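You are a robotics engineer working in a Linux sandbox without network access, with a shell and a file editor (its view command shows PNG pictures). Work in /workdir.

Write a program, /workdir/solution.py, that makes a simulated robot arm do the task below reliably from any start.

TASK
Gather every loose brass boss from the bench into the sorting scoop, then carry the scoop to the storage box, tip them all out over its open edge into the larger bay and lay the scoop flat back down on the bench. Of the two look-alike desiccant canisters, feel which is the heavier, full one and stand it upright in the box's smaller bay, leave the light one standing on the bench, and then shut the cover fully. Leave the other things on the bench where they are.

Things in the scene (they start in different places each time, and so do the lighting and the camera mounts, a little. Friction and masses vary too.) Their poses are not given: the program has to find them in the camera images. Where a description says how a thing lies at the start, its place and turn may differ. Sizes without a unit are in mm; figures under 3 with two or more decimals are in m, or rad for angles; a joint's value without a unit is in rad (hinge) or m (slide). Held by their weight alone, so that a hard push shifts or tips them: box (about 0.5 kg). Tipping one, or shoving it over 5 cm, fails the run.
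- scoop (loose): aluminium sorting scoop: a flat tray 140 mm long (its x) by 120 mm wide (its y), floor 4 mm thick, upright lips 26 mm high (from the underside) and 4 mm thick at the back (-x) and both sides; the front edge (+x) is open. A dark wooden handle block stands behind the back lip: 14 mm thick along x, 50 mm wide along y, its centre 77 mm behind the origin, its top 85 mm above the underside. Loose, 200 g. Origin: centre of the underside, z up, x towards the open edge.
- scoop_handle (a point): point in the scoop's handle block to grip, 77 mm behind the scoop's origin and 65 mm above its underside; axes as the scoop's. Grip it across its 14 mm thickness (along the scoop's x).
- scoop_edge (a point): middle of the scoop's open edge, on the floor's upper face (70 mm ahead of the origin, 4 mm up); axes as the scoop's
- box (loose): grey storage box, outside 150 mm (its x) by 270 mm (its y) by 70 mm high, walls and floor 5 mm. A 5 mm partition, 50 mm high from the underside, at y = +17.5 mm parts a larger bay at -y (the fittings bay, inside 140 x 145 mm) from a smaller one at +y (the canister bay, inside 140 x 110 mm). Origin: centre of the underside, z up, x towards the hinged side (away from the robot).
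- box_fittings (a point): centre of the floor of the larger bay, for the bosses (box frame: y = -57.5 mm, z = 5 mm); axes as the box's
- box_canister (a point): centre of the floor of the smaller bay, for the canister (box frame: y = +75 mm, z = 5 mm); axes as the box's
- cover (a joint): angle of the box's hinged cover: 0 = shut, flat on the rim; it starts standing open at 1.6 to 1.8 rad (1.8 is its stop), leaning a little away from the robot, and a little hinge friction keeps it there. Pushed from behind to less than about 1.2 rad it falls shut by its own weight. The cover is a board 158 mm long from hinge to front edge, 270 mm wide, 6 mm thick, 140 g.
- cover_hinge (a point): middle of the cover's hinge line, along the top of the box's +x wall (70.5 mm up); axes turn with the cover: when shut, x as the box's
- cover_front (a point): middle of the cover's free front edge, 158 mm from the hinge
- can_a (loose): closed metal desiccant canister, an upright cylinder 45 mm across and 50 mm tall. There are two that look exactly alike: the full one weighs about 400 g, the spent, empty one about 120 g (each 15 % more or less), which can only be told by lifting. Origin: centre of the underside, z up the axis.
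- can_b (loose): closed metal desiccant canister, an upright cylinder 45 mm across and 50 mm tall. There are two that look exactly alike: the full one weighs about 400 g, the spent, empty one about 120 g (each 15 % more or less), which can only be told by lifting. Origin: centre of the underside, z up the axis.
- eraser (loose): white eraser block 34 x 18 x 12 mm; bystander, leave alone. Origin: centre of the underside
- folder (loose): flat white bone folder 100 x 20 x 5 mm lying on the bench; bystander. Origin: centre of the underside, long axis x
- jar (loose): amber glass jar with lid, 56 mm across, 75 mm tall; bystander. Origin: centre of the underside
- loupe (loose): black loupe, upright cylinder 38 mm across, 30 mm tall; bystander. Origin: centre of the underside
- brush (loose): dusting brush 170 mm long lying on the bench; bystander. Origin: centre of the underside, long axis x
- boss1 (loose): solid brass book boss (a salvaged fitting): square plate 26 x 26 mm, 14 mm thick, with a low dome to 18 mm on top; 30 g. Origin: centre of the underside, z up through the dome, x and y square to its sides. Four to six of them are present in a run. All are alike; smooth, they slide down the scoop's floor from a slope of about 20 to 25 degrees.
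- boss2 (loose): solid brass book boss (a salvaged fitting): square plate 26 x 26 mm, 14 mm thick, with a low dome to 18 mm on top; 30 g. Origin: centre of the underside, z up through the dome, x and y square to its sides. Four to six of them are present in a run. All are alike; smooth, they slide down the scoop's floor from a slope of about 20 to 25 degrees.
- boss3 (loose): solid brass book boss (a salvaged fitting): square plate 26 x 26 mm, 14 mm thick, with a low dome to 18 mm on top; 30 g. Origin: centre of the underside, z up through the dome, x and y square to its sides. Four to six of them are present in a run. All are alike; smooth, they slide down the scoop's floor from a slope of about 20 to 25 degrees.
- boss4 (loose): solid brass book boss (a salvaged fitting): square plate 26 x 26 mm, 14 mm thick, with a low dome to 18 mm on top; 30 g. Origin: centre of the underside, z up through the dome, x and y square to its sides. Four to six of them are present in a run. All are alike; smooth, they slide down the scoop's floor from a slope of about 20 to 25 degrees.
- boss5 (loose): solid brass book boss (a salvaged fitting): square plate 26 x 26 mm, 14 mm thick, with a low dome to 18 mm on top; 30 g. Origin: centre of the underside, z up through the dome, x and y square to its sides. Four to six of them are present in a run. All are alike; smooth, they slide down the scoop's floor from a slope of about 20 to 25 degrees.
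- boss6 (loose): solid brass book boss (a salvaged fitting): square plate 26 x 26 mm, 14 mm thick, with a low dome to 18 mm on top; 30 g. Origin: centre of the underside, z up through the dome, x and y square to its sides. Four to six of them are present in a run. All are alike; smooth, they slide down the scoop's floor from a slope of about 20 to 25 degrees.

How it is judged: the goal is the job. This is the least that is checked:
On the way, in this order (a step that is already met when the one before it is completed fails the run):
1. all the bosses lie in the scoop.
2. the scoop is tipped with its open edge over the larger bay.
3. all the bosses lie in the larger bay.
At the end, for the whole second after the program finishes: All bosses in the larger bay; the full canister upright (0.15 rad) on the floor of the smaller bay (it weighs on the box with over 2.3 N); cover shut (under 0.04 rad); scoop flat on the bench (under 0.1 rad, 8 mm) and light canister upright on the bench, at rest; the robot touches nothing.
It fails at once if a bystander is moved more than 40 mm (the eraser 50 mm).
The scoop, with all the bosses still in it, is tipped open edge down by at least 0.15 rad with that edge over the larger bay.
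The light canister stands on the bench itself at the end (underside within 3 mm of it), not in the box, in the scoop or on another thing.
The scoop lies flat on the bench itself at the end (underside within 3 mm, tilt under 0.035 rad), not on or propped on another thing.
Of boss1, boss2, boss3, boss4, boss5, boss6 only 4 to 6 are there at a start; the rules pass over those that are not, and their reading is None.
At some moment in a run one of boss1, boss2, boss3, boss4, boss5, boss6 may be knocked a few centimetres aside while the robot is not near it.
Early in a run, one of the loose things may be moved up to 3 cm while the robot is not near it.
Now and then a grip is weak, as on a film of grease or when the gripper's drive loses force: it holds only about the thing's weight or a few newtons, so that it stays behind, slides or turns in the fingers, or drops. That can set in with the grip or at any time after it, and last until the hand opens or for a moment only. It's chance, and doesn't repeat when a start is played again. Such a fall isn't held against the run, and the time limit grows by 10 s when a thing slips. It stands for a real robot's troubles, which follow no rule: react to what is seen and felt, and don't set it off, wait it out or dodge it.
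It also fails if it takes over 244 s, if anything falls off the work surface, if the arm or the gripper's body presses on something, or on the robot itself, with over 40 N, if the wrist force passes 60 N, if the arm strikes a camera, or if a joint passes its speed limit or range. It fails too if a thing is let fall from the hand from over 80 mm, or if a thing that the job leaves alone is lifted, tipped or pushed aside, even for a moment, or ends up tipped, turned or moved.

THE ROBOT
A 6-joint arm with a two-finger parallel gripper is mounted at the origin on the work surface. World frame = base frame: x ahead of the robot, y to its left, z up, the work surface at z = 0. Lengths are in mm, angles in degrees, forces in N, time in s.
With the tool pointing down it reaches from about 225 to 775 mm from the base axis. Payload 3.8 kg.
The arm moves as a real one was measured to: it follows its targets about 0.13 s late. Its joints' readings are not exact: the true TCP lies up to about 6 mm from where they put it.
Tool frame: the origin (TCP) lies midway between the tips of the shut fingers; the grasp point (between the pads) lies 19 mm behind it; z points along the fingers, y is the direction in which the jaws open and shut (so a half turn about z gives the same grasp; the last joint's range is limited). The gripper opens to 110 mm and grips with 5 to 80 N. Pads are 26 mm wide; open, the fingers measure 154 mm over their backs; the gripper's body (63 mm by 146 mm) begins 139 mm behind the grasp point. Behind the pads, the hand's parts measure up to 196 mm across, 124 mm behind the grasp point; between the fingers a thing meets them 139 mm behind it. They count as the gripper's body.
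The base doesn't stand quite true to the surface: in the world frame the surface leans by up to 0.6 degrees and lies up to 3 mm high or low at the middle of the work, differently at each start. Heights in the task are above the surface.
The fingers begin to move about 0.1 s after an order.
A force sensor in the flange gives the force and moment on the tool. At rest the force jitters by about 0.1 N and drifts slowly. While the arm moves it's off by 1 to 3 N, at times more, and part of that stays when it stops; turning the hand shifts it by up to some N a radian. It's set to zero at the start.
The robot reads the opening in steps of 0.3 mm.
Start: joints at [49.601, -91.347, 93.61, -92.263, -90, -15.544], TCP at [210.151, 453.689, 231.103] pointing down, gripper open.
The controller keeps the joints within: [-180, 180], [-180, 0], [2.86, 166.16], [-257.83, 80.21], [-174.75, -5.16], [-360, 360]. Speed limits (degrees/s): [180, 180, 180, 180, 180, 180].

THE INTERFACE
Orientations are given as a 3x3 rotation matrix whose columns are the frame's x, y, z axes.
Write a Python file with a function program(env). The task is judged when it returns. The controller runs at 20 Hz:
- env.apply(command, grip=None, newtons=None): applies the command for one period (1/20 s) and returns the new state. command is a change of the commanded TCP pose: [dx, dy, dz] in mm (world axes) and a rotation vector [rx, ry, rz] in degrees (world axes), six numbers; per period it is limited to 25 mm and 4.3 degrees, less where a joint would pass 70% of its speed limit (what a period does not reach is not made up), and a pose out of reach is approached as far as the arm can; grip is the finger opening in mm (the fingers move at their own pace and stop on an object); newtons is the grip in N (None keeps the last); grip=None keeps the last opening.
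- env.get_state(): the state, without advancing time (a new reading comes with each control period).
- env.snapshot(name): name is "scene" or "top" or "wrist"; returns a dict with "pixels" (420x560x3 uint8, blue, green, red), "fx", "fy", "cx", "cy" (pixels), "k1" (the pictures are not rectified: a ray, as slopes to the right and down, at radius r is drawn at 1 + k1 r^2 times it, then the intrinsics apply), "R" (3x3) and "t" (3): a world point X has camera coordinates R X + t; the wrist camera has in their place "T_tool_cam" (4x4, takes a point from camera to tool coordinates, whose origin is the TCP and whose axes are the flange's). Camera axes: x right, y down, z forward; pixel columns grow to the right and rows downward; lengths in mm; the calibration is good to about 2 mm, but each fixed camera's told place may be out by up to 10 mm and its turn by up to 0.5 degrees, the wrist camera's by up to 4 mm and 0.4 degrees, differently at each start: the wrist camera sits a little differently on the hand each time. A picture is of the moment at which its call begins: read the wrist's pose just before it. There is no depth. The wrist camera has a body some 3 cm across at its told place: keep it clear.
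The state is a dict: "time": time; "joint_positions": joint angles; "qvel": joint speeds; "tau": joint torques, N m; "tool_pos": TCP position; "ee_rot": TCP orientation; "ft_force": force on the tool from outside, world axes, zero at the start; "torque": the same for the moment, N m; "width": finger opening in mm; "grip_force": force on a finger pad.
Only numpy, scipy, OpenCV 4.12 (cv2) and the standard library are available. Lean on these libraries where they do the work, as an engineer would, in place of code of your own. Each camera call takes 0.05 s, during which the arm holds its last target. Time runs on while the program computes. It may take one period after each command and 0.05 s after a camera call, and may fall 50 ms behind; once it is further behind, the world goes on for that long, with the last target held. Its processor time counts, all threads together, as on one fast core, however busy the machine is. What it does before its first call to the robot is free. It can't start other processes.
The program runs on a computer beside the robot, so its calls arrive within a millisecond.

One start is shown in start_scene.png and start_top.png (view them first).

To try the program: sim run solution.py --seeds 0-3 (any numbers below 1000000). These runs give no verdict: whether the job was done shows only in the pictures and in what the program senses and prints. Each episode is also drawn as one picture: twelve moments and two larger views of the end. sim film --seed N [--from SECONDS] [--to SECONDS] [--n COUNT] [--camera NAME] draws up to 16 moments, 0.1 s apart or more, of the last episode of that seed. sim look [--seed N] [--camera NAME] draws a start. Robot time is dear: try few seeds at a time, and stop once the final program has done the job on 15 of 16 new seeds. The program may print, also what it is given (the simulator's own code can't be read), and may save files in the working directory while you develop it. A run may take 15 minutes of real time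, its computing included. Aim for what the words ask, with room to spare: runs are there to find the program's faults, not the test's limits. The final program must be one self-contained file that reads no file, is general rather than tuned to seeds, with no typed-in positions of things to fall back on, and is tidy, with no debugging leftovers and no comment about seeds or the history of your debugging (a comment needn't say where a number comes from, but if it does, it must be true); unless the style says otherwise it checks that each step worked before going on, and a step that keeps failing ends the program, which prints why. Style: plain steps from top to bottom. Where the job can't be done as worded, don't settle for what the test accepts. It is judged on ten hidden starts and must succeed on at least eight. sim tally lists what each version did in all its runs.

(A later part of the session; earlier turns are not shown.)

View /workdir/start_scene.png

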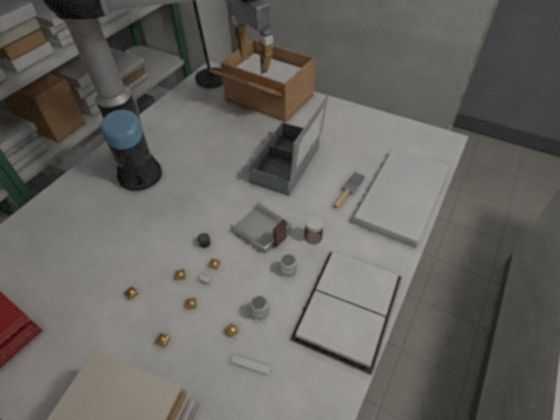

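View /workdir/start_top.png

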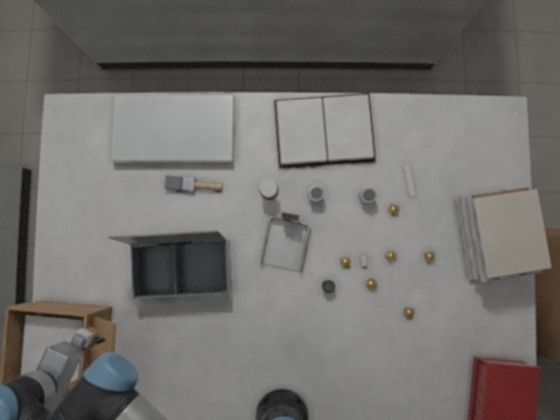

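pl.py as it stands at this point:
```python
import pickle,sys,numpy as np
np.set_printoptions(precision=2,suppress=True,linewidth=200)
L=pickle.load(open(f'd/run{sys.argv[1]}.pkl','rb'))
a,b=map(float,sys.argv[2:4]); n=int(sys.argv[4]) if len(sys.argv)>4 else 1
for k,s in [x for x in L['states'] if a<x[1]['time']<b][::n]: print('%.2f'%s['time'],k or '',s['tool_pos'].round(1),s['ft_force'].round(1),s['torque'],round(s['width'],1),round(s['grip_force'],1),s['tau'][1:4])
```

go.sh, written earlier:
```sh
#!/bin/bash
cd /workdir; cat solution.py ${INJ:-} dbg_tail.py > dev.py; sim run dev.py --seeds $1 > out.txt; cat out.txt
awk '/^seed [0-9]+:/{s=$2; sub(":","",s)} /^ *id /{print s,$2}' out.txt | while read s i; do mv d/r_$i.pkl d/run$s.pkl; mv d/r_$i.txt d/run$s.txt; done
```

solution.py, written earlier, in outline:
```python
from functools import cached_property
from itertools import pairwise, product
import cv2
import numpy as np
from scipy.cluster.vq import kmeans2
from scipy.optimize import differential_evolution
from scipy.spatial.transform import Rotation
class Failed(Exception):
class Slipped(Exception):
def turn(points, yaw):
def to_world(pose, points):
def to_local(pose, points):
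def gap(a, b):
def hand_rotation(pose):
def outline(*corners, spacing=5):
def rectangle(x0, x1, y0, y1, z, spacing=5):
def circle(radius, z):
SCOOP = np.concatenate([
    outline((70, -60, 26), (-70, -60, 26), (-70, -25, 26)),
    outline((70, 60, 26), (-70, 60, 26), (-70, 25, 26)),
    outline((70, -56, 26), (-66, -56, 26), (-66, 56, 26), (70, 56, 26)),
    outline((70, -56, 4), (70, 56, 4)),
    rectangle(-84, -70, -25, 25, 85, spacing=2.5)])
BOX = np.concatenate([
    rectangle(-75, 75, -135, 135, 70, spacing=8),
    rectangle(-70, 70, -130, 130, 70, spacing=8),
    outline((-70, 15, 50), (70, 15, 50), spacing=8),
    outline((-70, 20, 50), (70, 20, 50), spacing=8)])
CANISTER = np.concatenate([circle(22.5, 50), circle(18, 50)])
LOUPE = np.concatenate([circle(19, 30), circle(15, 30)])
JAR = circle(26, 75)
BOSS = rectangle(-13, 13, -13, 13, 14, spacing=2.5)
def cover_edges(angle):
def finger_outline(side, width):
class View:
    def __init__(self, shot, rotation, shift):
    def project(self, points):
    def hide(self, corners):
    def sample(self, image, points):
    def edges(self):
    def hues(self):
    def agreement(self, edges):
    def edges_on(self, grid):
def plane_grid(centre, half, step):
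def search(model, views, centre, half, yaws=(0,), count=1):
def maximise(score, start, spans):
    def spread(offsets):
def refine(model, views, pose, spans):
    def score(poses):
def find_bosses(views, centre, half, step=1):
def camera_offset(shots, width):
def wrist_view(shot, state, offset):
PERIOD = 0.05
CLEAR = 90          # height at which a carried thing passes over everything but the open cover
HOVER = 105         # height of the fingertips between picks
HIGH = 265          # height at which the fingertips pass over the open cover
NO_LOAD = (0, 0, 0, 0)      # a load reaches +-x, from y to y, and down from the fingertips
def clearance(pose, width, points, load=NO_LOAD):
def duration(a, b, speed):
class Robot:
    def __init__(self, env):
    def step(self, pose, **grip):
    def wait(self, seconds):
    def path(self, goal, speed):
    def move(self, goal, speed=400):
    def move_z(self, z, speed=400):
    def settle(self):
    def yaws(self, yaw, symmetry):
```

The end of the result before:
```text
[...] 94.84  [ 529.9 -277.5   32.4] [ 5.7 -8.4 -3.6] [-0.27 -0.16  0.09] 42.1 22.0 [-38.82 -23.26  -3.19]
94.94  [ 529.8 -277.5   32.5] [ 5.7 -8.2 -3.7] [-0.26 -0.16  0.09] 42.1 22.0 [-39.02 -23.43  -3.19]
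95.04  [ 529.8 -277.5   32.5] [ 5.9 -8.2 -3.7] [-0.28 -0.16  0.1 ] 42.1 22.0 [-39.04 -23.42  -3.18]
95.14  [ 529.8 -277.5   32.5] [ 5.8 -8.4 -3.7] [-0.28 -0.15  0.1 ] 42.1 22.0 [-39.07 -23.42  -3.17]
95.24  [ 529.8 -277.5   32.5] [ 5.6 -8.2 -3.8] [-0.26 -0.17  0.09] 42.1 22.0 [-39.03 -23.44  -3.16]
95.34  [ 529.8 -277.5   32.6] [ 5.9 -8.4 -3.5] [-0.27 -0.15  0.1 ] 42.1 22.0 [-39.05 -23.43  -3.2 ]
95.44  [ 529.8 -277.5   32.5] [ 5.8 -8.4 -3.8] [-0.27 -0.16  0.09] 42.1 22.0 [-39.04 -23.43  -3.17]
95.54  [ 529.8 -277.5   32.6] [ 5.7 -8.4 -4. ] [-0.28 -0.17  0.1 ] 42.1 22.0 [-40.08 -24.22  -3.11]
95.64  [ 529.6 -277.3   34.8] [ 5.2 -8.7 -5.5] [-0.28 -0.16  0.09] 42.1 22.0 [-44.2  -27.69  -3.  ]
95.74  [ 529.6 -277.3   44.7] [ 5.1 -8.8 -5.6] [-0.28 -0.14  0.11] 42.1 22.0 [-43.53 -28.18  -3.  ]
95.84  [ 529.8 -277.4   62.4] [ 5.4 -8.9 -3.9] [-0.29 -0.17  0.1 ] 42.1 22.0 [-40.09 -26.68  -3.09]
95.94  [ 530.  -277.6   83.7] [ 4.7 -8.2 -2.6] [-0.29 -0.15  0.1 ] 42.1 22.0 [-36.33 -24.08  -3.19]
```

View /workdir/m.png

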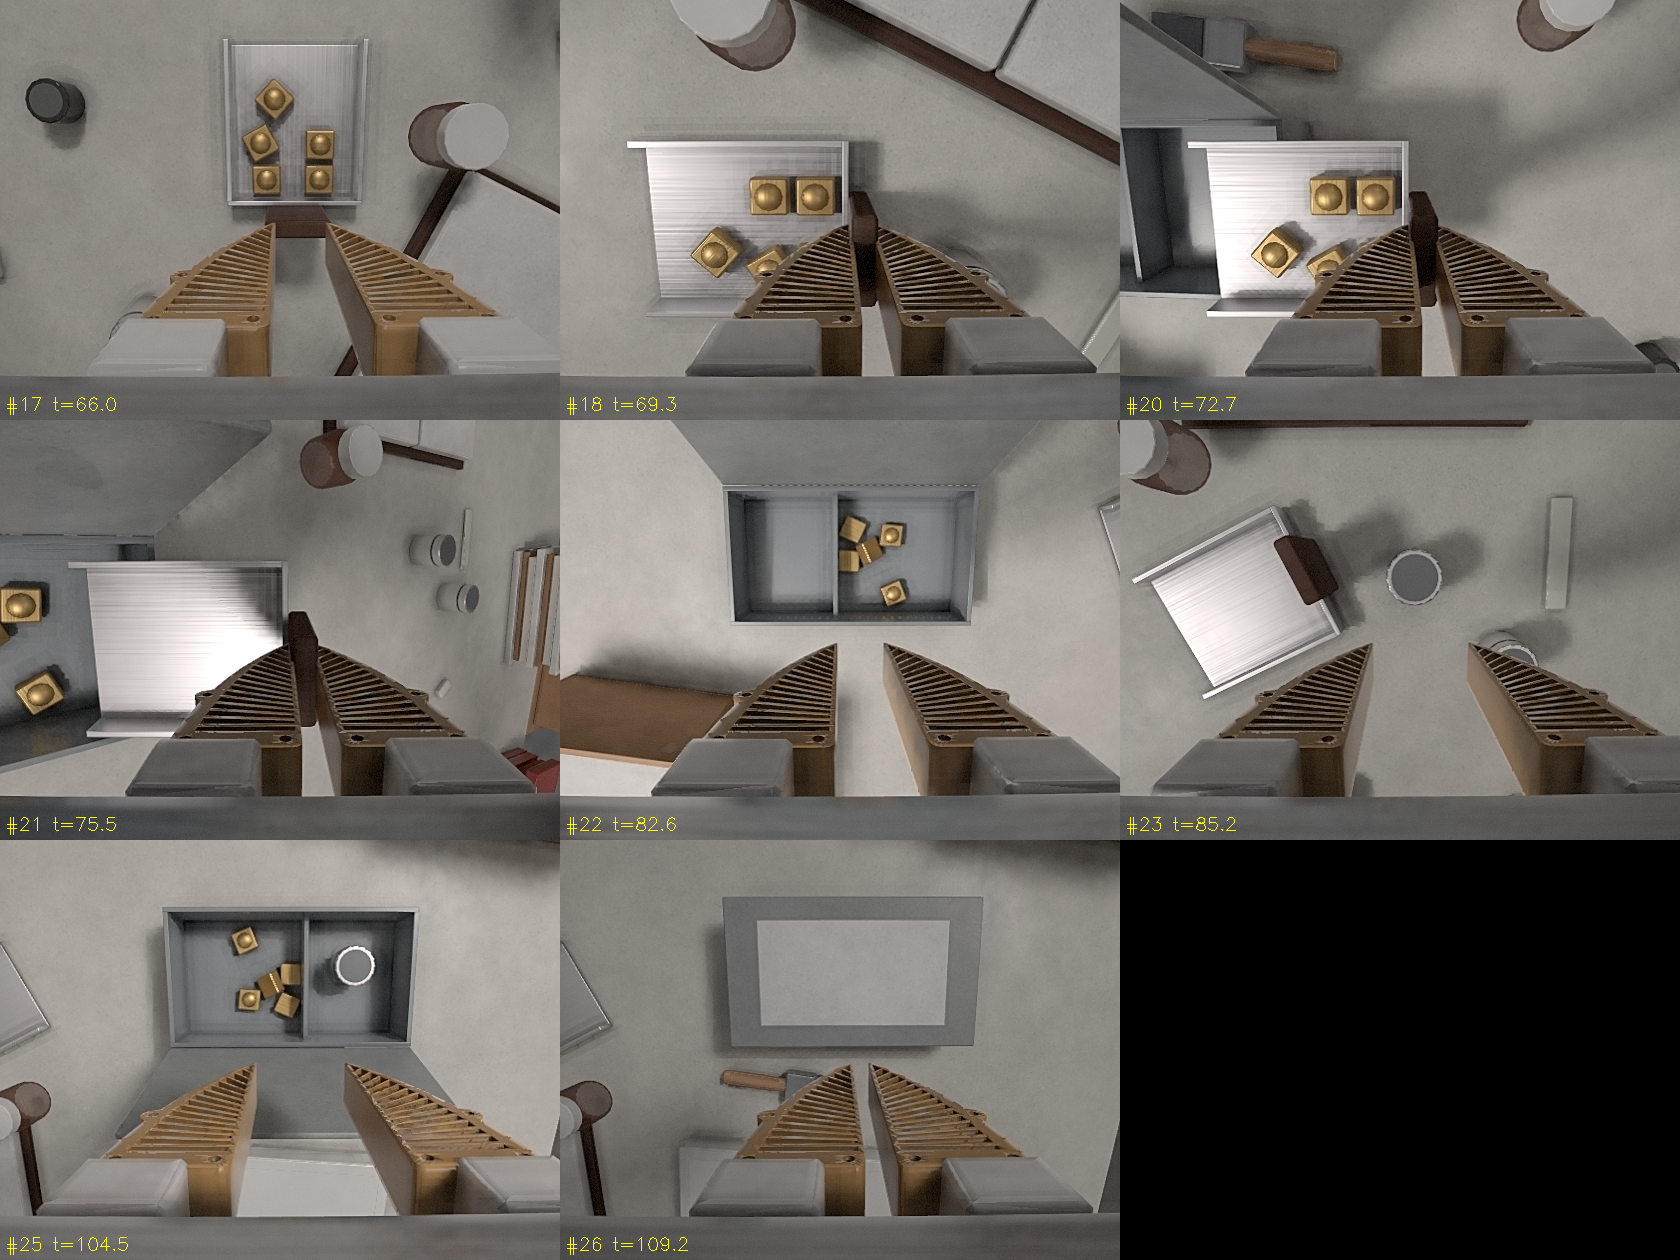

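```bash
cd /workdir; ./go.sh 7,8,11,21,24,31 | grep -v -E "drawn|printed"; cat > sl.py <<'E'
import pickle,sys,numpy as np
for sd in sys.argv[1:]:
    L=pickle.load(open(f'd/run{sd}.pkl','rb')); cur=None; out=[]
    for k,s in L['states']:
        if 'grip' in k:
            if cur and cur[2]:
                a=np.array(cur[2]); 
                if a[:,1].min()<.8*cur[1] or np.ptp(a[:,0])>1.3: out.append('t%.1f N%d w %.1f..%.1f f %.1f..%.1f'%(cur[0],cur[1],a[:,0].min(),a[:,0].max(),a[:,1].min(),a[:,1].max()))
            cur=[s['time'],k['newtons'],[]] if k['grip']==0 else None
        elif cur and s['time']>cur[0]+.45: cur[2].append((s['width'],s['grip_force']))
    print(sd,out)
E
python3 sl.py 7 8 11 21 24 31; grep -E "!!|lift_can" d/run{7,8,11,21,24,31}.txt
```

```text
seed 7: ran (74.67 s, 2.82 s of it while the program computed)
  peaks (forces smoothed over 0.04 s; joint_speed as a share of its limit): {'wrist_N': 21.43, 'joint_speed': 0.62}
    stopped: it shifted in the fingers
    id 16941
seed 8: ran (138.25 s, 4.85 s of it while the program computed)
  peaks (forces smoothed over 0.04 s; joint_speed as a share of its limit): {'wrist_N': 14.49, 'joint_speed': 0.61}
    the canisters weigh 4.8 N and 1.5 N
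    done: 6 bosses and the full canister are in the box, and the cover is shut
    id 53226
seed 11: ran (114.27 s, 2.83 s of it while the program computed)
  peaks (forces smoothed over 0.04 s; joint_speed as a share of its limit): {'wrist_N': 13.47, 'joint_speed': 0.63}
    the canisters weigh 1.6 N and 4.4 N
    done: 5 bosses and the full canister are in the box, and the cover is shut
    id 1187
seed 21: stopped at 58.19 s: the force at the wrist passed 60 N (58.19 s, 2.67 s of it while the program computed)
  peaks (forces smoothed over 0.04 s; joint_speed as a share of its limit): {'wrist_N': 62.83, 'joint_speed': 0.57}
    id 16578
seed 24: ran (75.52 s, 2.62 s of it while the program computed)
  peaks (forces smoothed over 0.04 s; joint_speed as a share of its limit): {'wrist_N': 13.93, 'joint_speed': 0.6}
    stopped: it shifted in the fingers
    id 1755
seed 31: ran (69.18 s, 2.68 s of it while the program computed)
  peaks (forces smoothed over 0.04 s; joint_speed as a share of its limit): {'wrist_N': 11.48, 'joint_speed': 0.52}
    stopped: it shifted in the fingers
    id 43269
6 run
7 []
8 []
11 []
21 []
24 ['t39.2 N20 w 23.1..25.6 f 3.3..20.1']
31 ['t24.6 N20 w 25.0..25.3 f 7.2..7.9']
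d/run7.txt:73.1-73.3 look !! Slipped('it shifted in the fingers')
d/run7.txt:72.7-73.3 pour !! Slipped('it shifted in the fingers')
d/run7.txt:7.8-73.3 tip_bosses_into_box !! Slipped('it shifted in the fingers')
d/run8.txt:104.1-110.8 #33 lift_canister  -> 4.77
d/run8.txt:112.5-117.2 #34 lift_canister  -> 1.51
d/run8.txt:118.9-123.7 #35 lift_canister  -> 4.64
d/run11.txt:86.6-93.6 #24 lift_canister  -> 1.61
d/run11.txt:95.4-100.0 #25 lift_canister  -> 4.38
d/run21.txt:57.8-58.2 pick_boss !! Over('ended')
d/run21.txt:8.3-58.2 gather_bosses !! Over('ended')
d/run21.txt:8.3-58.2 tip_bosses_into_box !! Over('ended')
d/run24.txt:73.9-74.2 look !! Slipped('it shifted in the fingers')
d/run24.txt:67.7-74.2 pour !! Slipped('it shifted in the fingers')
d/run24.txt:8.0-74.2 tip_bosses_into_box !! Slipped('it shifted in the fingers')
d/run31.txt:67.6-67.8 look !! Slipped('it shifted in the fingers')
d/run31.txt:67.6-67.8 bosses !! Slipped('it shifted in the fingers')
d/run31.txt:60.8-67.8 pour !! Slipped('it shifted in the fingers')
d/run31.txt:7.7-67.8 tip_bosses_into_box !! Slipped('it shifted in the fingers')
```

```bash
cd /workdir; for s in 7 24 31 21; do echo == $s; tail -13 d/run$s.txt | cut -c1-200; done; python3 pl.py 21 57 59; cat > last.py <<'E'
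import pickle,sys,show,cv2
ims=[]
for sd in sys.argv[2:]:
    L=pickle.load(open(f'd/run{sd}.pkl','rb'))
    for i in range(len(L['shots']))[-int(sys.argv[1]):]:
        im=L['shots'][i][0]['pixels'].copy(); cv2.putText(im,'%s #%d t=%.1f'%(sd,i,L['shots'][i][1]['time']),(5,410),0,.6,(0,255,255),1); ims.append(im)
show.sheet(ims,'m.png')
E
python3 last.py 3 7 24 31 21; grep -n -E "read_bench|gather" d/run8.txt
```

View /workdir/m.png

```text
== 7
63.2-63.2 #18 free_place  -> [ 415.3  -96.8    5.2 -112.2]
63.9-64.8 #18 touch_down (5.08,2.65) -> 9.09
61.7-65.7 #18 place_boss  -> None
67.5-67.5 #19 refine BOX  -> ([558.8 169.6   1.1  -3.3],0.63)
69.4-69.4 #20 refine SCOOP  -> ([444.3 -90.7  -0.8 248. ],0.53)
69.4-69.4 #20 find_bosses  -> ([ 459.4 -115.9    3.2   68.2],[438.6 -39.5   3.2  66.8],[414.7 -96.7   3.2  66.8],[426.2 -68.5   3.2  71.6],[482.9 -57.4   3.2  68.2],[471.6 -85.5   3.2  68.2])
7.8-69.4 #20 gather_bosses  -> None
72.0-72.5 #20 grip (70,6,18) -> None
72.7-72.7 #21 refine SCOOP  -> ([440.8 -90.   -0.8 248.6],0.26)
73.3-73.3 #22 refine SCOOP  -> ([439.  -93.7  -6.8 248.2],0.27)
73.1-73.3 look !! Slipped('it shifted in the fingers')
72.7-73.3 pour !! Slipped('it shifted in the fingers')
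7.8-73.3 tip_bosses_into_box !! Slipped('it shifted in the fingers')
== 24
52.5-59.1 #14 place_boss  -> None
61.4-61.4 #15 refine BOX  -> ([431.4 298.9   2.8  -2.1],0.58)
63.7-63.7 #16 refine SCOOP  -> ([563.6  49.3   1.1 240.5],0.51)
63.7-63.7 #16 find_bosses  -> ([588.9  50.9   5.1  60.3],[557.1  94.8   5.1  61.4],[543.8  69.3   5.1  60.9],[603.7  78.5   5.1  59. ])
8.0-63.7 #16 gather_bosses  -> None
67.0-67.4 #16 grip (70,6,18) -> None
67.7-67.7 #17 refine SCOOP  -> ([563.7  49.6   1.1 240.3],0.25)
68.3-68.3 #18 refine SCOOP  -> ([563.8  49.1   0.6 240.5],0.28)
68.0-68.3 #18 look  -> .
74.2-74.2 #19 refine SCOOP  -> ([559.9  50.6   0.5 240.1],0.35)
73.9-74.2 look !! Slipped('it shifted in the fingers')
67.7-74.2 pour !! Slipped('it shifted in the fingers')
8.0-74.2 tip_bosses_into_box !! Slipped('it shifted in the fingers')
== 31
57.5-57.5 #15 find_bosses  -> ([ 646.5 -104.3    3.7   53.1],[ 639.  -129.5    3.7   51.8],[610.6 -69.8   3.7  41.2],[589.  -89.8   3.7  40.6])
7.7-57.5 #15 gather_bosses  -> None
60.1-60.6 #15 grip (70,6,18) -> None
60.8-60.8 #16 refine SCOOP  -> ([ 592.7 -120.4   -0.3  220.1],0.28)
61.4-61.4 #17 refine SCOOP  -> ([ 592.7 -120.3   -1.5  220.2],0.29)
61.2-61.4 #17 look  -> .
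65.0-65.0 #18 refine SCOOP  -> ([ 593.  -120.3   -0.5  220.5],0.25)
64.8-65.0 #18 look  -> .
67.8-67.8 #19 refine SCOOP  -> ([ 590.3 -117.2   -0.7  220.3],0.27)
67.6-67.8 look !! Slipped('it shifted in the fingers')
67.6-67.8 bosses !! Slipped('it shifted in the fingers')
60.8-67.8 pour !! Slipped('it shifted in the fingers')
7.7-67.8 tip_bosses_into_box !! Slipped('it shifted in the fingers')
== 21
41.5-48.4 #12 pick_boss  -> True
50.6-50.6 #13 refine SCOOP  -> ([575.9  76.4   0.8 349.3],0.50)
50.6-50.6 #13 find_bosses  -> ([524.   59.2   4.8  78.7],[612.   81.9   4.8  78.7],[533.7 107.1   4.8  79.7])
50.6-50.6 #13 free_place  -> [ 565.6  102.7    6.8 -370.7]
51.3-52.7 #13 touch_down (6.72,2.96) -> 6.79
48.4-53.6 #13 place_boss  -> None
56.5-56.5 #14 find_bosses  -> ()
53.6-56.5 #14 pick_boss  -> False
57.8-57.8 #15 find_bosses  -> ()
56.5-57.8 #15 pick_boss  -> False
57.8-58.2 pick_boss !! Over('ended')
8.3-58.2 gather_bosses !! Over('ended')
8.3-58.2 tip_bosses_into_box !! Over('ended')
57.02  [247.2 456.5 104.2] [-35.  -31.7  16.9] [-7.91  9.15  1.61] 33.1 20.0 [-19.52 -32.64 -13.24]
57.07  [247.3 457.4 104.1] [-35.2 -29.8  16. ] [-7.74  9.12  1.46] 31.2 19.8 [-19.33 -33.12 -13.27]
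57.12  [247.3 457.8 104. ] [-34.8 -30.5  15.7] [-7.85  9.04  1.5 ] 30.3 19.7 [-18.99 -33.64 -13.19]
57.17  [247.3 458.  104. ] [-35.1 -30.5  15.7] [-7.82  9.07  1.49] 30.0 19.6 [-18.6  -34.01 -13.24]
57.22  [247.3 458.1 104. ] [-35.3 -30.5  15.7] [-7.78  9.18  1.51] 29.6 19.5 [-18.43 -34.19 -13.28]
57.27  [247.3 458.1 104. ] [-35.2 -30.6  15.8] [-7.77  9.21  1.5 ] 29.6 19.5 [-18.37 -34.27 -13.28]
57.32  [247.3 458.2 104. ] [-35.1 -30.5  15.8] [-7.75  9.22  1.51] 29.6 19.5 [-18.35 -34.31 -13.3 ]
57.37  [247.3 458.2 104. ] [-33.5 -31.1  15.1] [-7.99  8.77  1.44] 29.6 19.6 [-17.65 -35.32 -13.23]
57.42  [247.7 458.2 104.1] [-35.  -31.   13.8] [-7.95  9.05  1.44] 29.3 19.4 [-17.5  -36.81 -13.46]
57.47  [248.4 458.6 104.2] [-34.2 -31.   11.1] [-8.06  8.95  1.45] 28.4 19.1 [-20.27 -36.88 -13.78]
57.52  [249.4 459.1 104.3] [-34.3 -30.7  10.2] [-8.1   8.94  1.44] 27.1 18.8 [-22.93 -36.12 -13.97]
57.57  [250.1 459.4 104.3] [-34.3 -30.8   9.5] [-8.13  8.89  1.42] 26.5 18.7 [-23.38 -36.35 -14.01]
57.62  [250.5 459.6 104.3] [-33.3 -30.9   9.4] [-8.25  8.62  1.39] 26.2 18.8 [-23.01 -36.97 -14.01]
57.67  [250.6 459.7 104.4] [-34.3 -30.3   9.4] [-8.17  8.87  1.4 ] 25.9 18.7 [-22.67 -37.22 -14.07]
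57.72  [250.7 459.7 104.4] [-34.8 -30.3   9.1] [-8.18  8.92  1.4 ] 25.9 18.7 [-22.52 -37.44 -14.1 ]
57.77  [250.7 459.7 104.4] [-34.6 -30.6   9.2] [-8.16  8.94  1.43] 25.9 18.7 [-22.49 -37.53 -14.11]
57.87 {'grip': 40, 'newtons': 20} [250.7 459.8 104.4] [-34.5 -30.5   9.1] [-8.16  8.95  1.41] 25.6 18.7 [-22.49 -37.59 -14.11]
57.92  [250.7 459.8 104.4] [-34.7 -31.1   8.9] [-8.23  8.89  1.41] 25.6 18.7 [-21.39 -38.52 -14.14]
57.97  [250.8 460.2 104.4] [-32.5 -32.3   8.5] [-8.61  8.21  1.27] 25.0 19.1 [-19.61 -40.05 -13.99]
58.02  [251.5 461.4 104.4] [-24.7 -35.9   6.9] [-9.53  6.08  0.92] 22.5 20.0 [-19.64 -40.46 -13.37]
58.07  [252.9 463.8 104.5] [-11.8 -39.8   3.7] [-10.73   2.66   0.41] 17.8 21.1 [-21.75 -39.54 -12.21]
58.12  [254.9 467.4 104.6] [  3.  -43.5  -0.2] [-11.74  -1.32  -0.07] 10.3 22.2 [-25.58 -37.06 -10.61]
58.17  [257.1 471.9 104.7] [ 14.7 -45.3  -2.2] [-12.18  -4.62  -0.34] 1.2 22.7 [-30.13 -33.92  -8.92]
10:7.8-7.8 #5 read_bench  -> None
80:73.7-73.7 #23 read_bench  -> None
96:7.8-89.8 #27 gather_bosses  -> None
```

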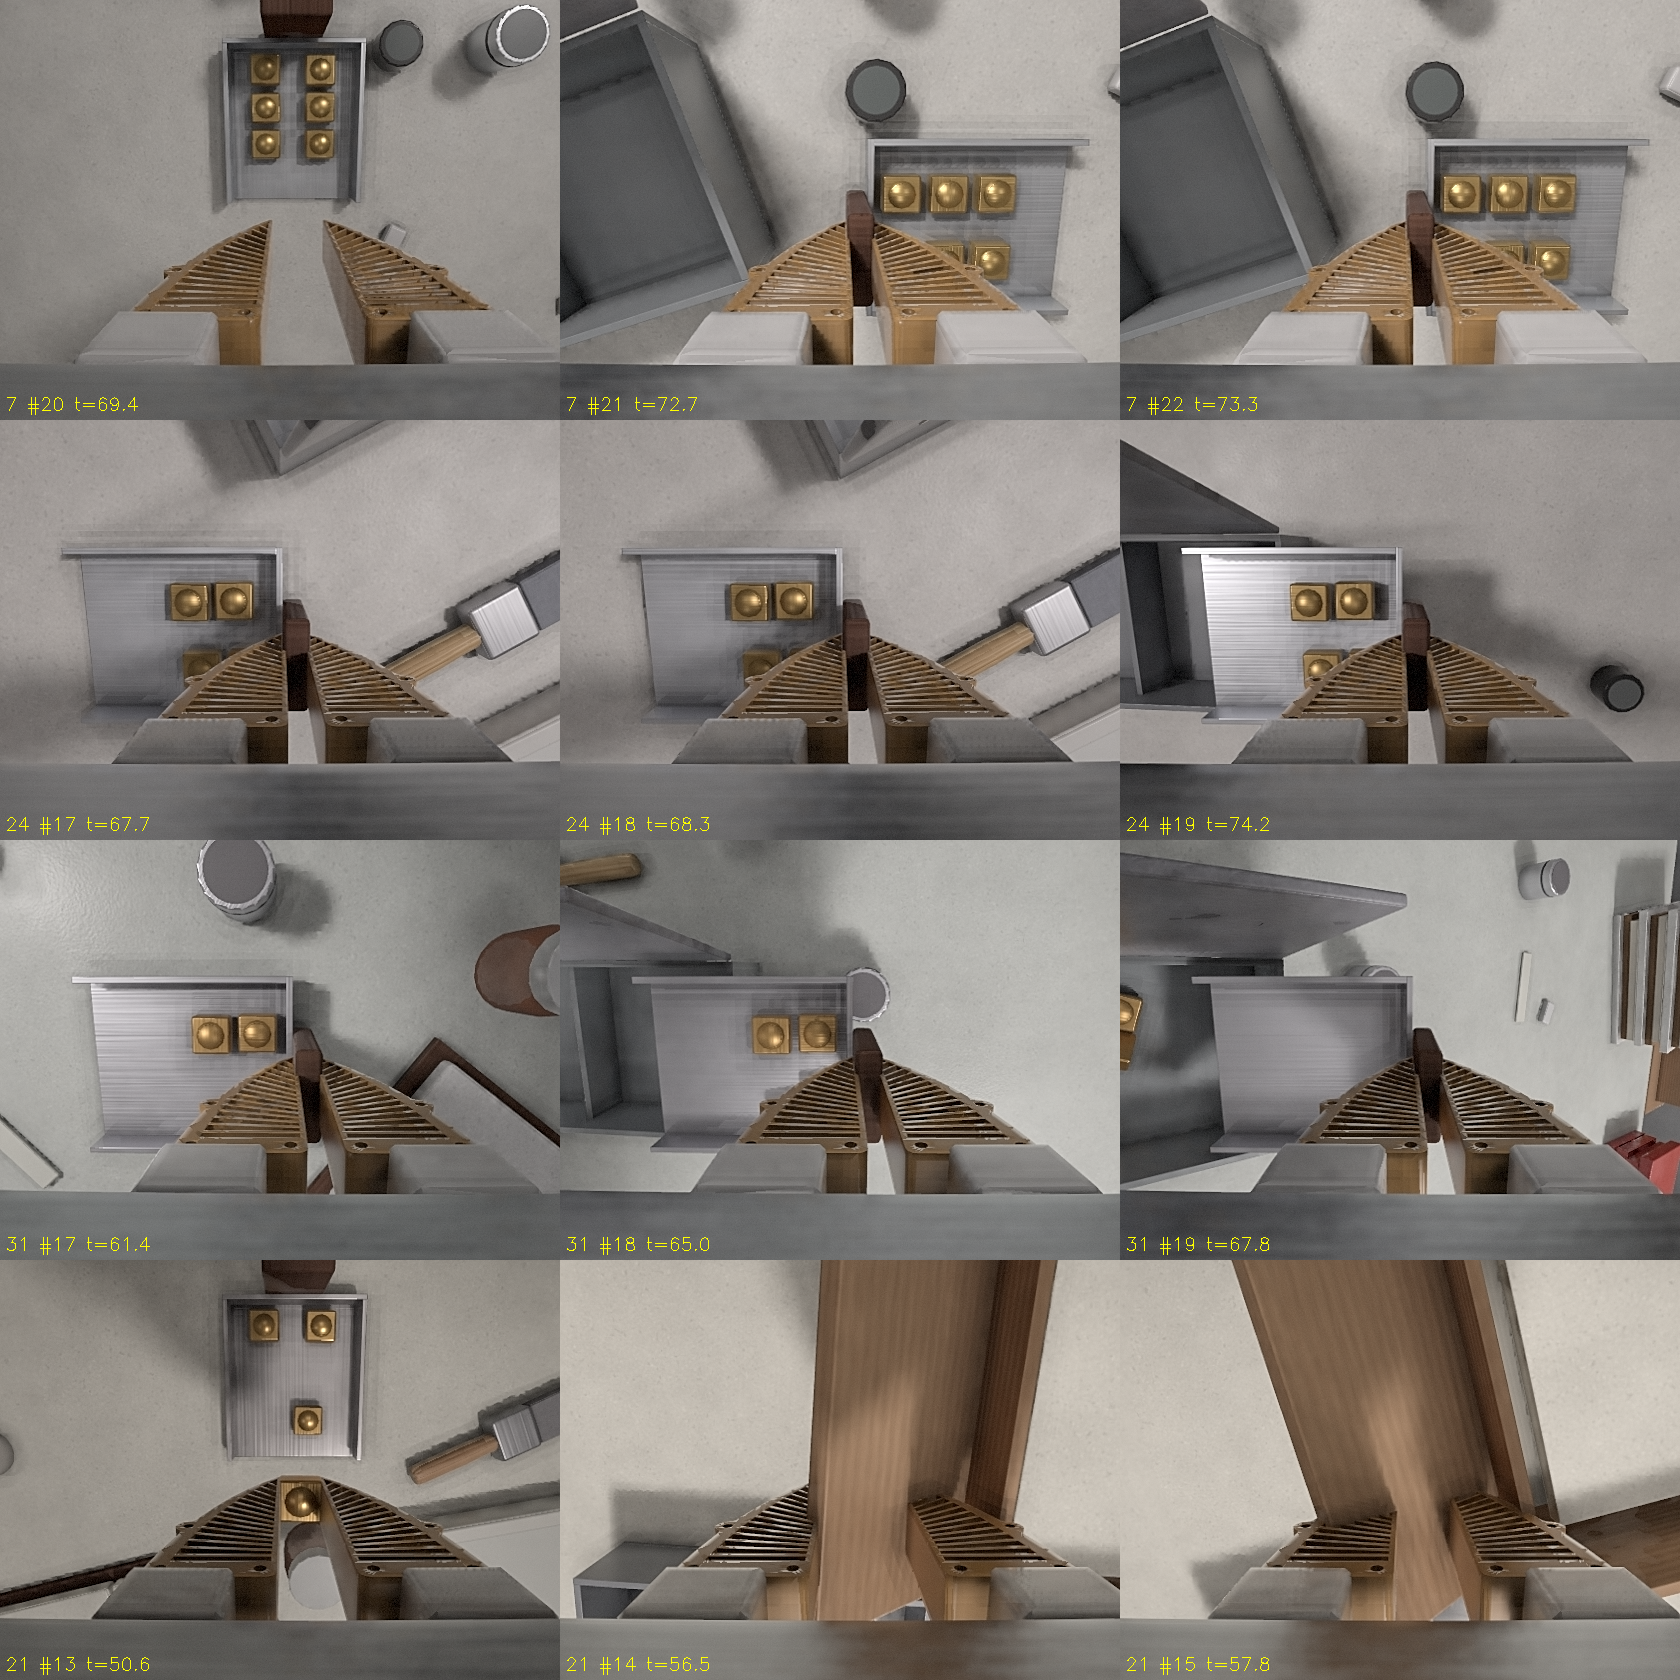

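```bash
cd /workdir; sed -n '9,13p;60,97p' d/run8.txt | grep -v -E "refine (CAN|BOSS|LOU|JAR)|grasp_yaw"| cut -c1-260; sed -n '9,12p' d/run21.txt | cut -c1-400; python3 - <<'E'
import pickle,show,cv2,numpy as np
from solution import *
ims=[]
L=pickle.load(open('d/run21.pkl','rb'))
for i in (0,1):
    s,st=L['shots'][i]
    v=View(s,s['R'],s['t']) if i==0 else wrist_view(s,st,np.zeros(3))
    ims+=[s['pixels'],np.where(v.hues[...,None]>0,cv2.applyColorMap(np.uint8(np.clip((v.hues-22)*12,0,255)),cv2.COLORMAP_JET),s['pixels'])]
L=pickle.load(open('d/run8.pkl','rb'))
ims+=[L['shots'][i][0]['pixels'] for i in (14,15,16,17,18)]
show.sheet(ims,'m.png')
E
```

View /workdir/m.png

```text
7.8-7.8 #5 find_bosses  -> ([ 461.8 -404.6    0.    26.6],[ 291.9 -332.6    0.    56.3],[ 530. -336.    0.   90.],[ 408.5 -298.9    0.    59. ],[ 343. -259.    0.   90.],[ 478. -260.    0.   90.])
7.8-7.8 #5 read_bench  -> None
7.8-7.8 #5 find_bosses  -> ([ 468. -407.    0.   45.],[ 300. -332.    0.   90.],[ 538. -334.    0.   90.],[ 414. -301.    0.   90.],[ 347.4 -258.9    0.    78.7],[ 485. -260.    0.   90.])
0.0-7.8 #5 survey  -> 6
11.7-11.7 #6 find_bosses  -> ([ 533.  -331.5    0.    90. ],[ 481.1 -257.3    0.    84.3])
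54.4-55.9 #15 touch_down (0.03,3.65) -> -0.11
56.0-56.5 #15 grip (20,12,38) -> None
50.8-57.1 #15 pick_boss  -> True
58.8-58.8 #16 refine SCOOP  -> ([496.4  15.3  -0.8  86.9],0.44)
58.8-58.8 #16 find_bosses  -> ([469.6  -2.5   3.2  85.9],[467.9 -32.2   3.2  90. ],[515.9 -32.2   3.2  90. ],[518.4  -0.2   3.2  90. ])
58.8-58.8 #16 free_place  -> [473.1  29.6   5.2 -93.1]
59.5-60.9 #16 touch_down (5.26,2.88) -> 5.26
57.1-61.8 #16 place_boss  -> None
63.8-63.8 #17 refine BOX  -> ([528.3 254.3  -1.   -0.8],0.60)
65.9-65.9 #18 refine SCOOP  -> ([496.4  16.3  -0.8  87.2],0.50)
65.9-65.9 #18 find_bosses  -> ([469.9  -1.7   3.2  90. ],[467.8 -32.1   3.2  86.8],[515.4 -32.2   3.2  90. ],[518.1  -0.4   3.2  86.4],[474.2  30.4   3.2  86.2])
73.7-73.7 #23 refine BOX  -> ([528.2 253.5  -2.1  -0.7],0.62)
73.7-73.7 #23 refine SCOOP  -> ([493.4  13.3   1.6  86.8],1.98)
73.7-73.7 #23 find_bosses  -> ([ 537.  -263.    -0.7   90. ],[472.   27.   -0.7  90. ],[464.9 -33.8  -0.7  84.8],[467.   -3.   -0.7  90. ],[515.   -3.   -0.7  90. ],[513.  -32.   -0.7  90. ])
73.7-73.7 #23 read_bench  -> None
77.6-77.6 #24 find_bosses  -> ([ 539.3 -259.1   -0.5    6.3])
78.0-79.5 #24 touch_down (-0.46,3.11) -> -0.56
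79.7-80.1 #24 grip (20,12,38) -> None
73.7-80.8 #24 pick_boss  -> True
82.7-82.7 #25 refine SCOOP  -> ([496.   15.9  -0.8  87.1],0.46)
82.7-82.7 #25 find_bosses  -> ([469.5  -1.6   3.2  90. ],[468.1 -31.8   3.2  86.8],[515.5 -31.3   3.2  86.8],[518.   -0.1   3.2  90. ],[474.   30.4   3.2  90. ])
82.7-82.7 #25 free_place  -> [520.8  31.6   5.2 -92.9]
83.3-84.7 #25 touch_down (5.12,2.77) -> 5.06
80.8-85.6 #25 place_boss  -> None
87.7-87.7 #26 refine BOX  -> ([528.5 254.3  -0.8  -0.8],0.60)
89.8-89.8 #27 refine SCOOP  -> ([496.2  16.5  -0.8  87.1],0.52)
89.8-89.8 #27 find_bosses  -> ([469.7  -1.5   3.2  90. ],[468.3 -31.9   3.2  86.8],[515.2 -32.5   3.2  90. ],[518.2  -0.5   3.2  90. ],[474.2  30.5   3.2   0. ],[522.1  31.3   3.2  86.6])
7.8-89.8 #27 gather_bosses  -> None
92.4-92.8 #27 grip (70,6,18) -> None
8.3-8.3 #5 find_bosses  -> ([ 507.4 -414.8    0.    71.6],[ 573. -358.    0.   45.],[ 482. -338.    0.   90.],[ 406. -133.    0.   90.],[219. 491.   0.  90.],[213. 446.   0.  90.],[217.9 472.    0.   70.3])
8.3-8.3 #5 read_bench  -> None
8.3-8.3 #5 find_bosses  -> ([ 523. -400.    0.   90.],[ 588. -340.    0.   45.],[ 496. -319.    0.   90.],[ 420. -116.    0.   90.])
0.0-8.3 #5 survey  -> 7
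```

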